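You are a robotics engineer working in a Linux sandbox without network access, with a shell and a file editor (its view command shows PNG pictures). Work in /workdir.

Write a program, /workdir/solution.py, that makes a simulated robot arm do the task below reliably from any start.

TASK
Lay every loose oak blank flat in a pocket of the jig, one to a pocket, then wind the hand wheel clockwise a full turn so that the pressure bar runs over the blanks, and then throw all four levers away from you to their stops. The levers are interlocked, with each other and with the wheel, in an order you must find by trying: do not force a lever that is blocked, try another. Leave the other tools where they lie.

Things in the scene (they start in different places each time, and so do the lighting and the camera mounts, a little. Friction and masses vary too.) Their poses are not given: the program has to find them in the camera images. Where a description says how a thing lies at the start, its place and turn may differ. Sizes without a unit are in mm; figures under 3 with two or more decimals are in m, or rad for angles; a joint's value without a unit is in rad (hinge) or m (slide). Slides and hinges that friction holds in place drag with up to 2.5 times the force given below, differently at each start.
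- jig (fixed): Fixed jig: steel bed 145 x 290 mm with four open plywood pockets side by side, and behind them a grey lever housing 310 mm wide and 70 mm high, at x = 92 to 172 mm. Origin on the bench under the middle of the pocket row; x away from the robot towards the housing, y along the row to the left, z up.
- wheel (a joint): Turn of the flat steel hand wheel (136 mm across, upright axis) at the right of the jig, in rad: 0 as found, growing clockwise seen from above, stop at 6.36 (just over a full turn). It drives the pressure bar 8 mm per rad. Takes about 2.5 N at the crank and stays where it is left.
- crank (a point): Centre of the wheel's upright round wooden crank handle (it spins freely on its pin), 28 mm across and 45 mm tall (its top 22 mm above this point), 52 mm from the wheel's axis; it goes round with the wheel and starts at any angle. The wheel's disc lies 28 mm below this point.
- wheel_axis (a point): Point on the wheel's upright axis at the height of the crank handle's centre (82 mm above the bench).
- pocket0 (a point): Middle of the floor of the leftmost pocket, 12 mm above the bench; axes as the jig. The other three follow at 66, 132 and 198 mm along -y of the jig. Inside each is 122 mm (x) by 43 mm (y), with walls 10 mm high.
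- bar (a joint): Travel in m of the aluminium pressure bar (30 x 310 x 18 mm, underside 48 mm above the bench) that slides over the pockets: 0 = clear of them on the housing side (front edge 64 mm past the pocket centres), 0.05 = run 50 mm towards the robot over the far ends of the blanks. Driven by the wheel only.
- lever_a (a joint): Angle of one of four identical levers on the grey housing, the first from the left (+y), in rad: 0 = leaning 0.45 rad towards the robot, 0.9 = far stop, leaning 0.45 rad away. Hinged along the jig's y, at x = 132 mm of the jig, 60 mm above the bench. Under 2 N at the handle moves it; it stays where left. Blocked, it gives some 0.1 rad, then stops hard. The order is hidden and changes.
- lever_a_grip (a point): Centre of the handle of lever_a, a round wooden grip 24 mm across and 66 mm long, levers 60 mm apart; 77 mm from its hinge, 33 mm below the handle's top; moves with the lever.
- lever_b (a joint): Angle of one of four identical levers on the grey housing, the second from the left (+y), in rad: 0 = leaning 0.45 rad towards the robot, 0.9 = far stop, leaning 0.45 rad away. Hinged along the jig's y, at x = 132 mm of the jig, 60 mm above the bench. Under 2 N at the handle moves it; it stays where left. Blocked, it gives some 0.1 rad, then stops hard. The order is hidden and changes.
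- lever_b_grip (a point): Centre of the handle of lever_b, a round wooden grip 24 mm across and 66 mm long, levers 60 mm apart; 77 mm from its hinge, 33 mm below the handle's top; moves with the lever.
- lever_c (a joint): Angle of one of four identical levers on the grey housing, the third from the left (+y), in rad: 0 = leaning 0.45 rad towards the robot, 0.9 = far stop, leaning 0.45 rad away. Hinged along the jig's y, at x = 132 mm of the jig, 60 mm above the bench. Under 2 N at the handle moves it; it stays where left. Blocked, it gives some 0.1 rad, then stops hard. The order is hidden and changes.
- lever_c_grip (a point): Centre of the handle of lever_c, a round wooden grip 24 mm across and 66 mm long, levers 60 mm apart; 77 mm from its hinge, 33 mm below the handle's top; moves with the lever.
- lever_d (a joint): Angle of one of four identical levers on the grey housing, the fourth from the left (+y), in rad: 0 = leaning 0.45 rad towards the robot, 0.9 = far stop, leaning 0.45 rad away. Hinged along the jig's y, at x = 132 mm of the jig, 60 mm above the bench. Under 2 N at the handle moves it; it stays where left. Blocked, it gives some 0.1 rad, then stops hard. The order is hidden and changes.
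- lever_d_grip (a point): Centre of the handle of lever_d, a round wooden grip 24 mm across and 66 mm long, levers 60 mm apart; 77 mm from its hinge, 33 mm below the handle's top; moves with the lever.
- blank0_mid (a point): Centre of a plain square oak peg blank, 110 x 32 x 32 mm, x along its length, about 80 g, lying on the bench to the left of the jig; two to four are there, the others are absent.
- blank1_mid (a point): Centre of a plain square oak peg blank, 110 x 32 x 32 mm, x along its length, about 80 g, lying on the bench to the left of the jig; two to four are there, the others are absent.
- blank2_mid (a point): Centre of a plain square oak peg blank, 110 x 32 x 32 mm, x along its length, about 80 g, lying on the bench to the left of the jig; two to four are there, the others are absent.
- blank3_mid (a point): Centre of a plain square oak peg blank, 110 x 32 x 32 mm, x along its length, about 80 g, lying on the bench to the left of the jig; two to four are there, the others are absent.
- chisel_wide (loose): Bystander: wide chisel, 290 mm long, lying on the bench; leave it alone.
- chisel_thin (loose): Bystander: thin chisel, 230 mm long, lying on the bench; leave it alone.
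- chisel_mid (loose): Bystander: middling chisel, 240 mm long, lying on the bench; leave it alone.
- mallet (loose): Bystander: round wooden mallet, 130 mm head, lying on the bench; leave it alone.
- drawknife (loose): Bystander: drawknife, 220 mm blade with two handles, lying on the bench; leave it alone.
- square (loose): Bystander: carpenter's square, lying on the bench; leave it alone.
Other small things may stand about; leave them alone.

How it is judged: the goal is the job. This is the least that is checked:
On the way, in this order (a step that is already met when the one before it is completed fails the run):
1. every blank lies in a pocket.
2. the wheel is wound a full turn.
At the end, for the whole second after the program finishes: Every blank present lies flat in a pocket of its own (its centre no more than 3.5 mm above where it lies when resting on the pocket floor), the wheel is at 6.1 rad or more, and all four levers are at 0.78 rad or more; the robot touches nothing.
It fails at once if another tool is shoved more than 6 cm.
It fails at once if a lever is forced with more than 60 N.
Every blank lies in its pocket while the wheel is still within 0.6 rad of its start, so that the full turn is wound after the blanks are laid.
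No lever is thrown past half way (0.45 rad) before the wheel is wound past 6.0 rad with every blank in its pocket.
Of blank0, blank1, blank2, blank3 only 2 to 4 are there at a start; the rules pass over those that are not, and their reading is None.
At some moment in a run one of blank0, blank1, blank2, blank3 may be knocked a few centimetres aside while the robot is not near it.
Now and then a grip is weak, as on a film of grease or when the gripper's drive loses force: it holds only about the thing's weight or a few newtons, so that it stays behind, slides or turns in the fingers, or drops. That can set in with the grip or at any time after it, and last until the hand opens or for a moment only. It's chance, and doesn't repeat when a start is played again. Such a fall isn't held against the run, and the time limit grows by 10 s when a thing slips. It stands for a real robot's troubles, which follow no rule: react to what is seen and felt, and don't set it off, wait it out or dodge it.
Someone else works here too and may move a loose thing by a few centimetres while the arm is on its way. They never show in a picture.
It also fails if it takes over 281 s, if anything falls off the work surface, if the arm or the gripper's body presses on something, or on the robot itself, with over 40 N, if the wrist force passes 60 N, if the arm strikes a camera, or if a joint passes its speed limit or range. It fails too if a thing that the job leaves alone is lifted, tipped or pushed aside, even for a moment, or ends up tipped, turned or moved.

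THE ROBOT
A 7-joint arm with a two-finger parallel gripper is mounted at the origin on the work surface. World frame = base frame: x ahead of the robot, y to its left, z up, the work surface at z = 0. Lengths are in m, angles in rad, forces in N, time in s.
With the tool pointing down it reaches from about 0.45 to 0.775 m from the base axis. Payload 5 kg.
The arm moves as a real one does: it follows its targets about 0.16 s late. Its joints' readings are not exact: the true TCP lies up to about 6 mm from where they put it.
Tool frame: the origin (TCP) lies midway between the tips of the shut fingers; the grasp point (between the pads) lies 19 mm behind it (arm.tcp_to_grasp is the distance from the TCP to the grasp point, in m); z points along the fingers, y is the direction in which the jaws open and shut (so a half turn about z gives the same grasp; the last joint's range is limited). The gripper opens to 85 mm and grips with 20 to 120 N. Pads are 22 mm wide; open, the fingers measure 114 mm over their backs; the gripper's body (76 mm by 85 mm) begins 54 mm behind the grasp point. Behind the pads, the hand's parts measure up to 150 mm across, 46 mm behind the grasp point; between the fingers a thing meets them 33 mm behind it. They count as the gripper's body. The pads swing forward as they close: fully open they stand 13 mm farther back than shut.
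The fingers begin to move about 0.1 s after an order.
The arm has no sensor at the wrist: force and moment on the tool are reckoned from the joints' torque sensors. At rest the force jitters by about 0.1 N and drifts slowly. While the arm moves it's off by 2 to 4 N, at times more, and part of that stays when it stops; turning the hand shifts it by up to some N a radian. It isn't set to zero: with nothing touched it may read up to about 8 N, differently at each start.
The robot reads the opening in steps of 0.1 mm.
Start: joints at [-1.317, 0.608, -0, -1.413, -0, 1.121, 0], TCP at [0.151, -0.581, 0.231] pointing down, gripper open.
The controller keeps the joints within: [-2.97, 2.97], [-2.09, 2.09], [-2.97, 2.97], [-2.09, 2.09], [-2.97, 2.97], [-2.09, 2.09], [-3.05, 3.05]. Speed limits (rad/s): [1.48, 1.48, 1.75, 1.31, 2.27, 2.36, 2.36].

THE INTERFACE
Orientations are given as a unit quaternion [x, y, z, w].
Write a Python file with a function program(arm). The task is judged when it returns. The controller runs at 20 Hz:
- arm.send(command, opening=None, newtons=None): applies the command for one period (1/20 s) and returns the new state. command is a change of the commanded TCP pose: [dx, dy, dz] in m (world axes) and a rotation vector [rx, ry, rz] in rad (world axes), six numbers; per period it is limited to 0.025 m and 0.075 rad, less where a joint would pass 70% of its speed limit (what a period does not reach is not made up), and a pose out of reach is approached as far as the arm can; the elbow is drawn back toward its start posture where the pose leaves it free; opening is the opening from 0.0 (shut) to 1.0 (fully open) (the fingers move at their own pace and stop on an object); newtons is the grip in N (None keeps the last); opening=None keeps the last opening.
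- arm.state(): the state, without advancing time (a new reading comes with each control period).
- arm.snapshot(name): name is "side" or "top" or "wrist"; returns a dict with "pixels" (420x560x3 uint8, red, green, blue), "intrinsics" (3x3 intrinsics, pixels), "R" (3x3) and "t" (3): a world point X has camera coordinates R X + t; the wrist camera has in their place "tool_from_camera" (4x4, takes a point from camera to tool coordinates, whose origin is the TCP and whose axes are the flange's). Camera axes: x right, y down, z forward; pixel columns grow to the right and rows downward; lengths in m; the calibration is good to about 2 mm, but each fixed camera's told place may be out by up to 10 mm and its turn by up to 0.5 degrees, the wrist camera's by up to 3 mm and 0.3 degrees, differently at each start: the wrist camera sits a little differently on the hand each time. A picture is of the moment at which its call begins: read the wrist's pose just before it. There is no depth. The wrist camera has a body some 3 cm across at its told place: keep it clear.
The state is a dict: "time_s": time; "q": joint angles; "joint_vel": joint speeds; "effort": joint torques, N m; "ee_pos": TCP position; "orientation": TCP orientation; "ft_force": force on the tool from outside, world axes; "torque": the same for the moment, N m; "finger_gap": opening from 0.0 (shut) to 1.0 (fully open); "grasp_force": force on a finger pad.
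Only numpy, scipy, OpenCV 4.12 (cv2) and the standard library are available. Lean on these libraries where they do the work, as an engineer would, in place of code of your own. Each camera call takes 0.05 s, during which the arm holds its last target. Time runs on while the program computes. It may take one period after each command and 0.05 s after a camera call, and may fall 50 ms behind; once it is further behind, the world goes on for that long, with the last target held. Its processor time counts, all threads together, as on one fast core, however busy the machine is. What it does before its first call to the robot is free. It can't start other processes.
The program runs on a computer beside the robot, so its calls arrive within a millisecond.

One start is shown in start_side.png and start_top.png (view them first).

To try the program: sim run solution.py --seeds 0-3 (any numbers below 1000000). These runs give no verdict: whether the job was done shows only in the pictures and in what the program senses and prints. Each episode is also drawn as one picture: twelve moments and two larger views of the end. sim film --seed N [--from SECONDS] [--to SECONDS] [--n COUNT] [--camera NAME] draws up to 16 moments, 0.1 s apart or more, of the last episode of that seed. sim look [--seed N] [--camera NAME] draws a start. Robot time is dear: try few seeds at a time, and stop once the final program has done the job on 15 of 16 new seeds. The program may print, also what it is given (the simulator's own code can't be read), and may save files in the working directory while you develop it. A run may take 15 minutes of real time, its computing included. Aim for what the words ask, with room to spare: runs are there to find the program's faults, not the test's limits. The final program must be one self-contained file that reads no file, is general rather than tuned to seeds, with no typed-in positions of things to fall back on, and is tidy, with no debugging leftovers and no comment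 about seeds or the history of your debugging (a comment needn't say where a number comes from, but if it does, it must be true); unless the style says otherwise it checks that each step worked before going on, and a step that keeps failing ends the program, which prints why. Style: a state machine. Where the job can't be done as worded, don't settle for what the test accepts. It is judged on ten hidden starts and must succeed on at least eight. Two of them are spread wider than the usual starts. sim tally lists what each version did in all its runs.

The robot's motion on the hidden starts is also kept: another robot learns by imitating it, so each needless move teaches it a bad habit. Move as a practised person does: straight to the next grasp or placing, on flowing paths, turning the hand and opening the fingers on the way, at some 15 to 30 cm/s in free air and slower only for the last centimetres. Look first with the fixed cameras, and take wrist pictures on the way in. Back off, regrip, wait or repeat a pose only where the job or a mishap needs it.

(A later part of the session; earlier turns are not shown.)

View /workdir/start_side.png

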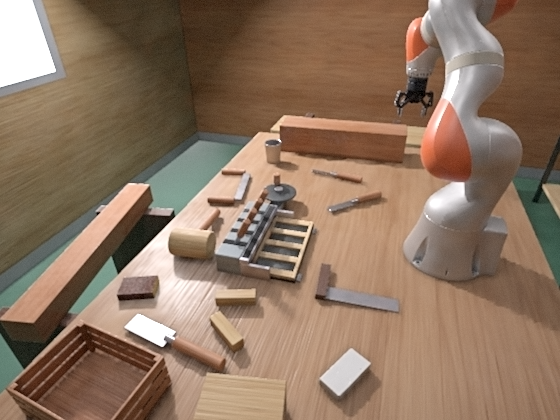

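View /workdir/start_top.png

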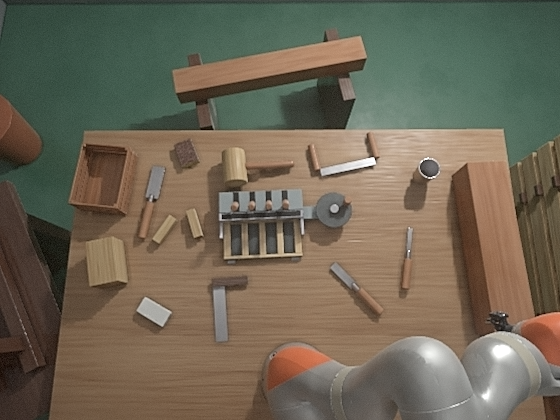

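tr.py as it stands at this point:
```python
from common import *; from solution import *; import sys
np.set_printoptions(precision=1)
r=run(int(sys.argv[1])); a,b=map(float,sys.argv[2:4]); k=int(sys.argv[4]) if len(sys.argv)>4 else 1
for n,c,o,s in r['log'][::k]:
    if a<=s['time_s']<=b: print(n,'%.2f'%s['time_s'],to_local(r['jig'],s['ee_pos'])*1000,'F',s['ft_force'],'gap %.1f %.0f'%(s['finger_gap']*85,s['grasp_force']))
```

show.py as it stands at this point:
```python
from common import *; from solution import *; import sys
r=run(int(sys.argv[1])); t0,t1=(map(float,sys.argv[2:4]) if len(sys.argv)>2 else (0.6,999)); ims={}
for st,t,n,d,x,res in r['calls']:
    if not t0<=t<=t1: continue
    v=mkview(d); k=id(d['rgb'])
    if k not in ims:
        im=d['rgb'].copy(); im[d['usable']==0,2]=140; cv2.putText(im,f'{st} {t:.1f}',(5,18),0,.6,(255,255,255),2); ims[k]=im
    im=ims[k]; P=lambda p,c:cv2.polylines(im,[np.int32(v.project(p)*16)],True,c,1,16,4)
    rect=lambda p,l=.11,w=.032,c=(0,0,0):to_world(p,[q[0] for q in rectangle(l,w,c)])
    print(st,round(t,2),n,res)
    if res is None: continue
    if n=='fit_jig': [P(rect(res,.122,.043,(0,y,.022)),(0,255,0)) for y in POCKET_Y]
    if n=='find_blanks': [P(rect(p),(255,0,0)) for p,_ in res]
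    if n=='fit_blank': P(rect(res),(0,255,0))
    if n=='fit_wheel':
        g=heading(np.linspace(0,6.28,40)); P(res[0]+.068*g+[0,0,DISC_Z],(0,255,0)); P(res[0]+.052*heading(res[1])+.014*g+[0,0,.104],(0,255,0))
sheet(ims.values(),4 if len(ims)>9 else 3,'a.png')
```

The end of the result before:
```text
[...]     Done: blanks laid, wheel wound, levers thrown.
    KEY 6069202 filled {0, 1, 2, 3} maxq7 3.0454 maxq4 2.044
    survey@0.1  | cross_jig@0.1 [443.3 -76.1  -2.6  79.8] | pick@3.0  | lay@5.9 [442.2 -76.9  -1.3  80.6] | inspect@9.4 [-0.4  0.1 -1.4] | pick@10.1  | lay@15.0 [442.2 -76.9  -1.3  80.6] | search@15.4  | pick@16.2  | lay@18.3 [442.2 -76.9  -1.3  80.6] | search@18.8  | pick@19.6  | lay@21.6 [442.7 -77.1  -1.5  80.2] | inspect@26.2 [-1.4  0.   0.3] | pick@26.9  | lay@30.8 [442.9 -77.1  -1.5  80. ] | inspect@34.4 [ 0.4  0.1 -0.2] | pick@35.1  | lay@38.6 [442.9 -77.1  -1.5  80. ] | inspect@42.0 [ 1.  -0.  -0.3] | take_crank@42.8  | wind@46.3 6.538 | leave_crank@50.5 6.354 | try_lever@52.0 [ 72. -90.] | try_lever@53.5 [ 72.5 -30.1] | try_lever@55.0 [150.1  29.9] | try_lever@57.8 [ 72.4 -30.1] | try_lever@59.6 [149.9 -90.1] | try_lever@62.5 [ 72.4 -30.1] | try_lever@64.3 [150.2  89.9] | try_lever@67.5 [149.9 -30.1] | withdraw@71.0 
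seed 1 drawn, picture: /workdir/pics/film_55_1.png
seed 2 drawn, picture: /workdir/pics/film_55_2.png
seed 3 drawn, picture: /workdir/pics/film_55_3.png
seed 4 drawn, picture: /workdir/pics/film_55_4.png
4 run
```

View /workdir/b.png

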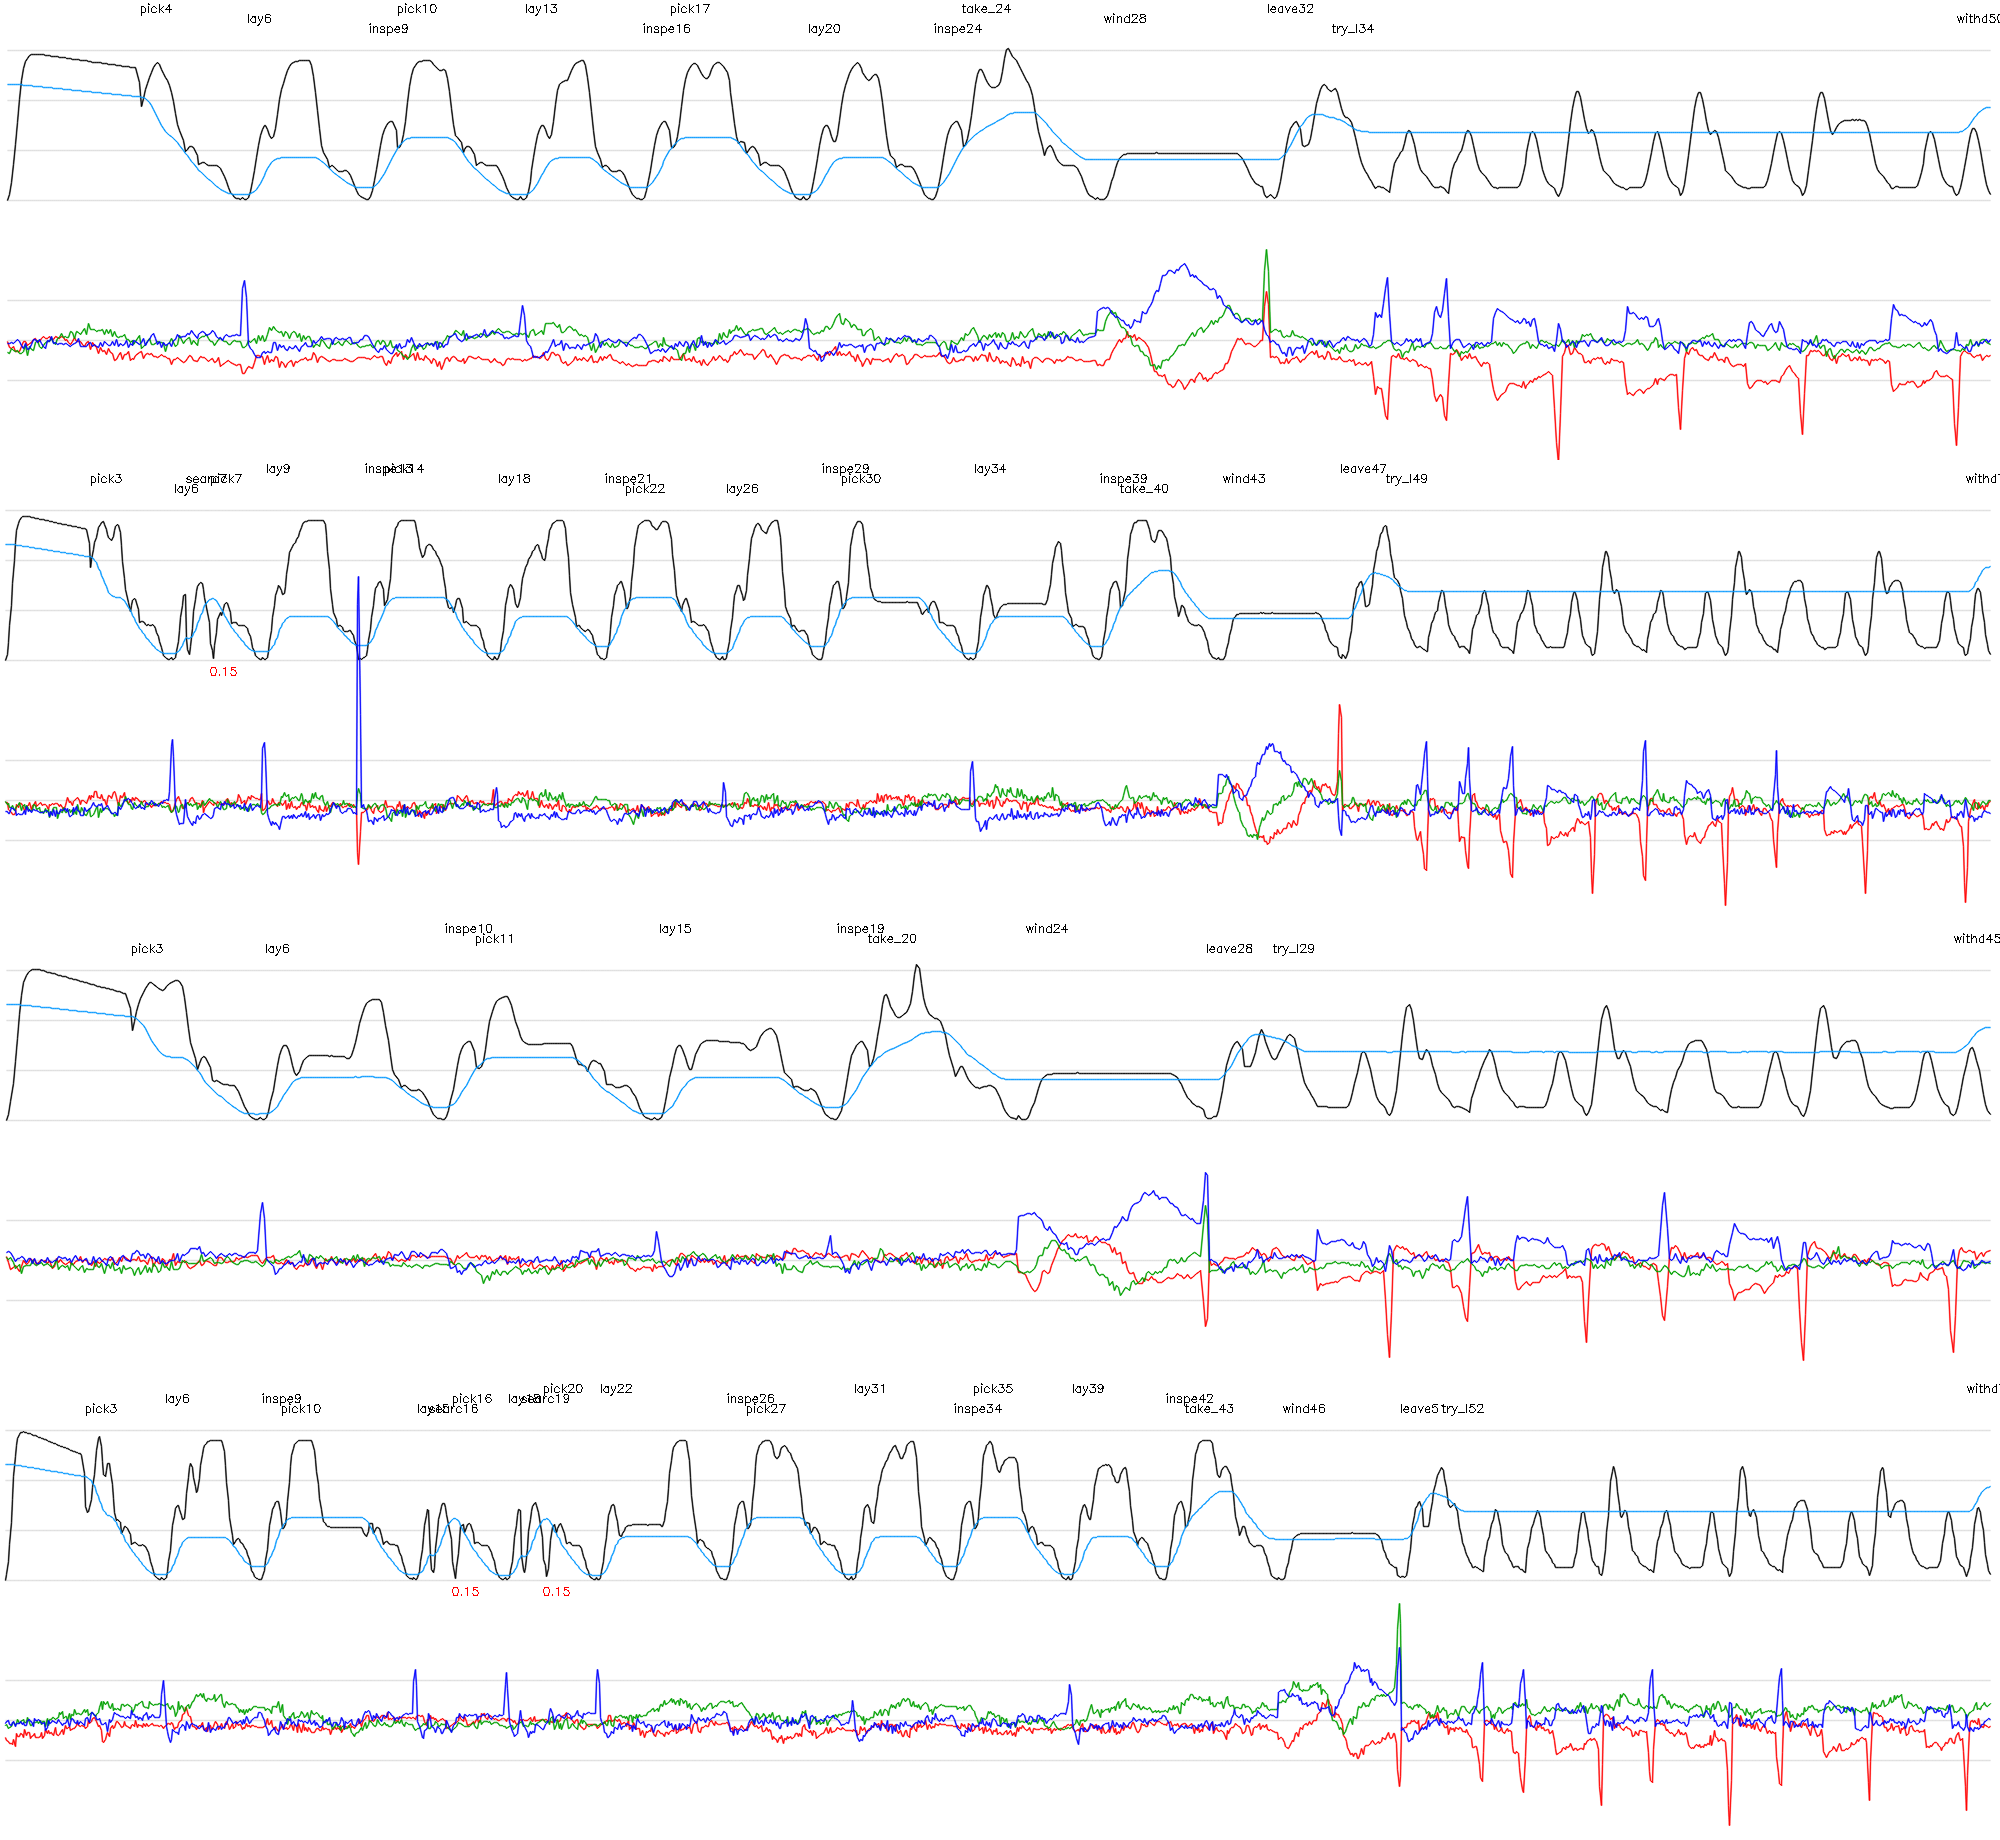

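```bash
cd /workdir; python3 tr.py 2 5.9 6.6; python3 tr.py 2 9.1 12.2 4; python3 tr.py 2 12.2 12.9; python3 tr.py 4 14.8 15.5;python3 tr.py 4 18.1 18.9; python3 show.py 2 4 22; mv a.png c.png; python3 show.py 3
```

View /workdir/c.png

View /workdir/a.png

```text
pick 5.90 [-101.7  320.4   14.5] F [-1.  -1.5  0.1] gap 46.0 0
pick 5.95 [-101.7  320.4   14.4] F [-0.9 -1.5 -0. ] gap 40.2 0
pick 6.00 [-101.7  320.4   14.3] F [-1.  -2.3  2.2] gap 32.7 1
pick 6.05 [-101.6  320.4   14.5] F [-3.2 -3.1 13.3] gap 30.7 49
pick 6.10 [-101.6  320.4   14.5] F [-3.  -2.9 15.1] gap 30.7 49
lay 6.15 [-101.6  320.4   14.5] F [-2.3 -2.5 10.9] gap 30.7 49
lay 6.20 [-101.7  320.4   14.7] F [-0.5 -1.5 -2.4] gap 30.7 50
lay 6.25 [-101.8  320.3   15.6] F [ 0.2 -1.7 -3.6] gap 30.7 50
lay 6.30 [-101.8  320.3   17.5] F [ 0.8 -3.  -5.4] gap 31.5 17
lay 6.35 [-101.8  320.3   20.5] F [ 0.  -2.7 -6.2] gap 31.6 8
lay 6.40 [-101.8  320.3   24.7] F [-0.4 -1.3 -5.8] gap 31.6 5
lay 6.45 [-101.8  320.3   30.1] F [-2.2 -1.2 -5.8] gap 31.6 2
lay 6.50 [-101.7  320.4   36.6] F [-2.1 -2.2 -5.8] gap 24.5 0
search 6.55 [-101.6  320.5   43.1] F [-0.9 -1.9  0. ] gap 16.6 0
search 6.60 [-101.3  320.7   45.3] F [-0.9 -1.2 -2.3] gap 8.5 0
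pick 9.15 [-102.8  319.    17.3] F [ 0.2 -1.4 -1.7] gap 46.0 0
pick 9.35 [-102.7  319.1   17.3] F [-2.3 -3.3 14.5] gap 30.7 49
lay 9.55 [-102.9  319.    20.3] F [-1.  -2.1 -5.2] gap 30.6 50
lay 9.75 [-102.8  319.    39.4] F [-0.8 -1.  -5.6] gap 30.6 50
lay 9.95 [-102.2  317.3   68. ] F [-0.9  0.8 -5.2] gap 30.6 50
lay 10.15 [-96.8 295.9  84.7] F [-2.4  0.9 -4.4] gap 30.6 50
lay 10.35 [-86.6 254.3  87.8] F [-1.7  0.6 -4.6] gap 30.6 50
lay 10.55 [-75.2 208.   88.1] F [-1.6 -0.1 -3.8] gap 30.6 50
lay 10.75 [-62.5 156.2  88.2] F [-1.4 -1.1 -4.2] gap 30.6 50
lay 10.95 [-49.4 102.2  88.2] F [-1.  -0.  -4.9] gap 30.6 50
lay 11.15 [-36.3  47.9  88.2] F [-1.7  1.8 -4.6] gap 30.6 50
lay 11.35 [-23.1  -6.5  88.1] F [-2.4  0.9 -5.1] gap 30.6 50
lay 11.55 [-10.5 -58.8  88. ] F [-2.9 -1.  -3.4] gap 30.6 50
lay 11.75 [ -3.6 -89.4  80.9] F [-0.6 -1.2 -1.4] gap 30.6 50
lay 12.00 [ -2.3 -95.8  62.7] F [-1.  -1.5 -1.8] gap 30.6 50
lay 12.20 [ -1.7 -97.1  50.2] F [-1.7 -1.2 -2.9] gap 30.6 50
lay 12.20 [ -1.7 -97.1  50.2] F [-1.7 -1.2 -2.9] gap 30.6 50
lay 12.25 [ -1.5 -97.3  47.4] F [-1.7 -0.8 -2.9] gap 30.6 50
lay 12.30 [ -1.4 -97.5  44.5] F [-1.1 -0.9 -2.2] gap 30.6 50
lay 12.35 [ -1.3 -97.7  41.5] F [-0.8 -1.5 -2.2] gap 30.6 50
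lay 12.40 [ -1.3 -97.7  38.6] F [-1.6 -1.2 -2.1] gap 30.6 50
lay 12.45 [ -1.2 -97.8  35.8] F [-1.8 -1.1 -2.4] gap 30.6 50
lay 12.50 [ -1.3 -97.8  33.4] F [-1.1 -1.8 -3.3] gap 30.6 50
lay 12.55 [ -1.3 -97.8  31.4] F [-1.7 -1.6 -3.1] gap 30.6 50
lay 12.60 [ -1.3 -97.8  29.9] F [-2.2 -1.9 -3.7] gap 30.6 50
lay 12.65 [ -1.3 -97.8  29.1] F [-13.1   1.6  48.8] gap 30.6 56
lay 12.70 [ -1.2 -97.8  29.1] F [-16.    2.8  55.9] gap 30.6 56
lay 12.75 [ -1.3 -97.8  29.3] F [-8.   1.3 21.3] gap 30.6 52
lay 12.80 [ -1.3 -97.8  29.3] F [-3.1 -1.8 -1.9] gap 36.5 0
lay 12.85 [ -1.5 -97.8  29.6] F [-3.  -2.1 -1.2] gap 43.8 0
inspect 12.90 [ -1.5 -97.8  29.8] F [-2.8 -2.  -2.2] gap 46.0 0
pick 14.80 [-22.4 403.9  13.1] F [ 0.7 -1.2  1.7] gap 46.0 0
pick 14.85 [-22.4 403.9  13. ] F [ 0.5 -1.1  1.6] gap 40.2 0
pick 14.90 [-22.4 403.9  12.9] F [ 0.6 -1.1  1.6] gap 32.7 0
pick 14.95 [-22.3 404.   13.1] F [ 0.7 -2.   9.6] gap 30.8 49
pick 15.00 [-22.3 404.   13.1] F [ 0.1 -2.7 12.7] gap 30.8 50
lay 15.05 [-22.3 404.   13.2] F [ 0.9 -2.3  8.7] gap 30.8 49
lay 15.10 [-22.4 403.9  13.3] F [ 1.1 -2.1 -0.4] gap 30.8 49
lay 15.15 [-22.4 403.8  14.2] F [ 1.1 -2.1 -1.6] gap 30.8 49
lay 15.20 [-22.5 403.8  16.1] F [ 1.  -1.6 -2.3] gap 31.5 17
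lay 15.25 [-22.5 403.8  19.1] F [ 1.  -1.4 -4.5] gap 31.7 3
lay 15.30 [-22.5 403.8  23.3] F [ 0.5 -1.  -4.6] gap 31.8 2
lay 15.35 [-22.4 403.8  28.8] F [-0.3 -1.  -2.6] gap 31.8 1
lay 15.40 [-22.4 403.8  35.2] F [-1.4 -0.9 -2.3] gap 28.1 0
lay 15.45 [-22.3 403.9  42.3] F [ 0.  -0.4 -2. ] gap 20.2 0
search 15.50 [-22.2 403.9  49.3] F [-0.2 -2.1  1.6] gap 12.2 0
pick 18.10 [-22.7 403.4  11.2] F [ 0.2 -1.4  1.2] gap 46.0 0
pick 18.15 [-22.7 403.4  11.1] F [ 0.4 -1.4  1.1] gap 40.2 0
pick 18.20 [-22.7 403.4  11.1] F [ 0.4 -1.7  1.3] gap 32.7 0
pick 18.25 [-22.5 403.5  11.2] F [ 0.2 -1.6  8.8] gap 30.8 49
pick 18.30 [-22.5 403.5  11.2] F [-0.4 -2.2 11.8] gap 30.8 50
lay 18.35 [-22.5 403.5  11.3] F [ 0.4 -1.9  7.9] gap 30.8 49
lay 18.40 [-22.6 403.5  11.5] F [ 0.3 -1.6 -0.5] gap 30.8 49
lay 18.45 [-22.7 403.4  12.3] F [ 0.2 -1.3 -1.4] gap 30.8 49
lay 18.50 [-22.8 403.4  14.2] F [-0.2 -1.5 -2.8] gap 31.6 17
lay 18.55 [-22.8 403.4  17.2] F [-0.6 -2.3 -3.3] gap 31.7 4
lay 18.60 [-22.8 403.4  21.4] F [-0.1 -2.2 -4.2] gap 31.7 3
lay 18.65 [-22.8 403.4  26.9] F [-1.  -1.4 -3.6] gap 31.7 2
lay 18.70 [-22.7 403.4  33.3] F [-1.  -1.1 -3.5] gap 29.7 0
lay 18.75 [-22.6 403.4  40.4] F [-0.6 -0.8 -1.5] gap 21.7 0
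search 18.80 [-22.5 403.5  47.4] F [ 0.1 -0.7  2.4] gap 13.6 0
search 18.85 [-22.2 403.7  49.8] F [-0.2 -0.4  0.4] gap 5.6 0
search 18.90 [-22.5 403.6  48.7] F [ 0.1 -1.6 -1.1] gap 11.6 0
pick 4.5 find_blanks [(array([0.3875, 0.2613, 0.0312, 1.2217]), 0.9466476440429688)]
pick 4.5 fit_blank [0.387  0.2606 0.0313 1.2158]
pick 4.85 find_blanks [(array([0.387 , 0.2606, 0.0313, 1.2217]), 0.9451225996017456)]
pick 4.85 fit_blank [0.387  0.2593 0.0313 1.2184]
search 7.3 find_blanks [(array([0.3874, 0.2608, 0.0312, 1.2217]), 0.9436490535736084)]
search 7.3 find_blanks [(array([0.3842, 0.2568, 0.0432, 1.2217]), 0.9002330303192139)]
search 7.35 find_blanks [(array([0.3827, 0.2574, 0.0532, 1.2217]), 0.6181986331939697)]
search 7.35 fit_blank [0.3858 0.2589 0.0341 1.2131]
pick 7.75 find_blanks [(array([0.3864, 0.2604, 0.0341, 1.2217]), 0.9445337653160095)]
pick 7.75 fit_blank [0.3857 0.2587 0.0341 1.2201]
pick 8.1 find_blanks [(array([0.3863, 0.2602, 0.0341, 1.2217]), 0.9367460012435913)]
pick 8.1 fit_blank [0.3857 0.2581 0.0341 1.2147]
lay 11.85 fit_jig [ 0.4657 -0.066  -0.0007 -0.0695]
inspect 13.5 fit_blank [ 0.4584 -0.1642  0.0444 -0.0729]
pick 15.95 find_blanks [(array([0.6713, 0.2187, 0.0312, 1.309 ]), 0.9442408680915833)]
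pick 15.95 fit_blank [0.6714 0.218  0.0312 1.3395]
pick 16.3 find_blanks [(array([0.6714, 0.218 , 0.0312, 1.309 ]), 0.9337800741195679)]
pick 16.3 fit_blank [0.6715 0.2175 0.0312 1.3358]
lay 20.3 fit_jig [ 0.4656 -0.0663 -0.001  -0.0694]
cross_jig 2.95 fit_jig [ 0.4283 -0.0499 -0.002   0.0205]
pick 4.45 find_blanks [(array([0.3657, 0.3391, 0.03  , 0.7854]), 0.9586465954780579)]
pick 4.45 fit_blank [0.3661 0.3369 0.03   0.7726]
pick 4.8 find_blanks [(array([0.3661, 0.3392, 0.03  , 0.7854]), 0.9586175680160522)]
pick 4.8 fit_blank [0.366  0.3368 0.0299 0.7724]
lay 9.15 fit_jig [ 0.4283 -0.0505 -0.0023  0.0205]
inspect 10.9 fit_blank [ 0.4265 -0.0173  0.0414  0.022 ]
pick 13.45 find_blanks [(array([0.5302, 0.3729, 0.03  , 0.5236]), 0.7727840542793274)]
pick 13.45 fit_blank [0.5295 0.3726 0.03   0.5259]
pick 13.9 find_blanks [(array([0.5309, 0.3734, 0.03  , 0.5236]), 0.737136721611023)]
pick 13.9 fit_blank [0.53   0.372  0.03   0.5292]
lay 18.2 fit_jig [ 0.4226 -0.0515 -0.0023  0.0219]
inspect 19.95 fit_blank [0.4199 0.0478 0.0416 0.0248]
take_crank 21.95 fit_wheel (array([ 0.5166, -0.3171, -0.0023]), np.float64(0.9272704130767927))
take_crank 23.35 find_blanks [(array([ 0.4358, -0.0185,  0.0297,  0.    ]), 0.9722665548324585), (array([0.4294, 0.0487, 0.0297, 0.    ]), 0.9447149038314819)]
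leave_crank 28.6 fit_wheel (array([ 0.5164, -0.3185, -0.0023]), np.float64(0.7284788841348457))
```

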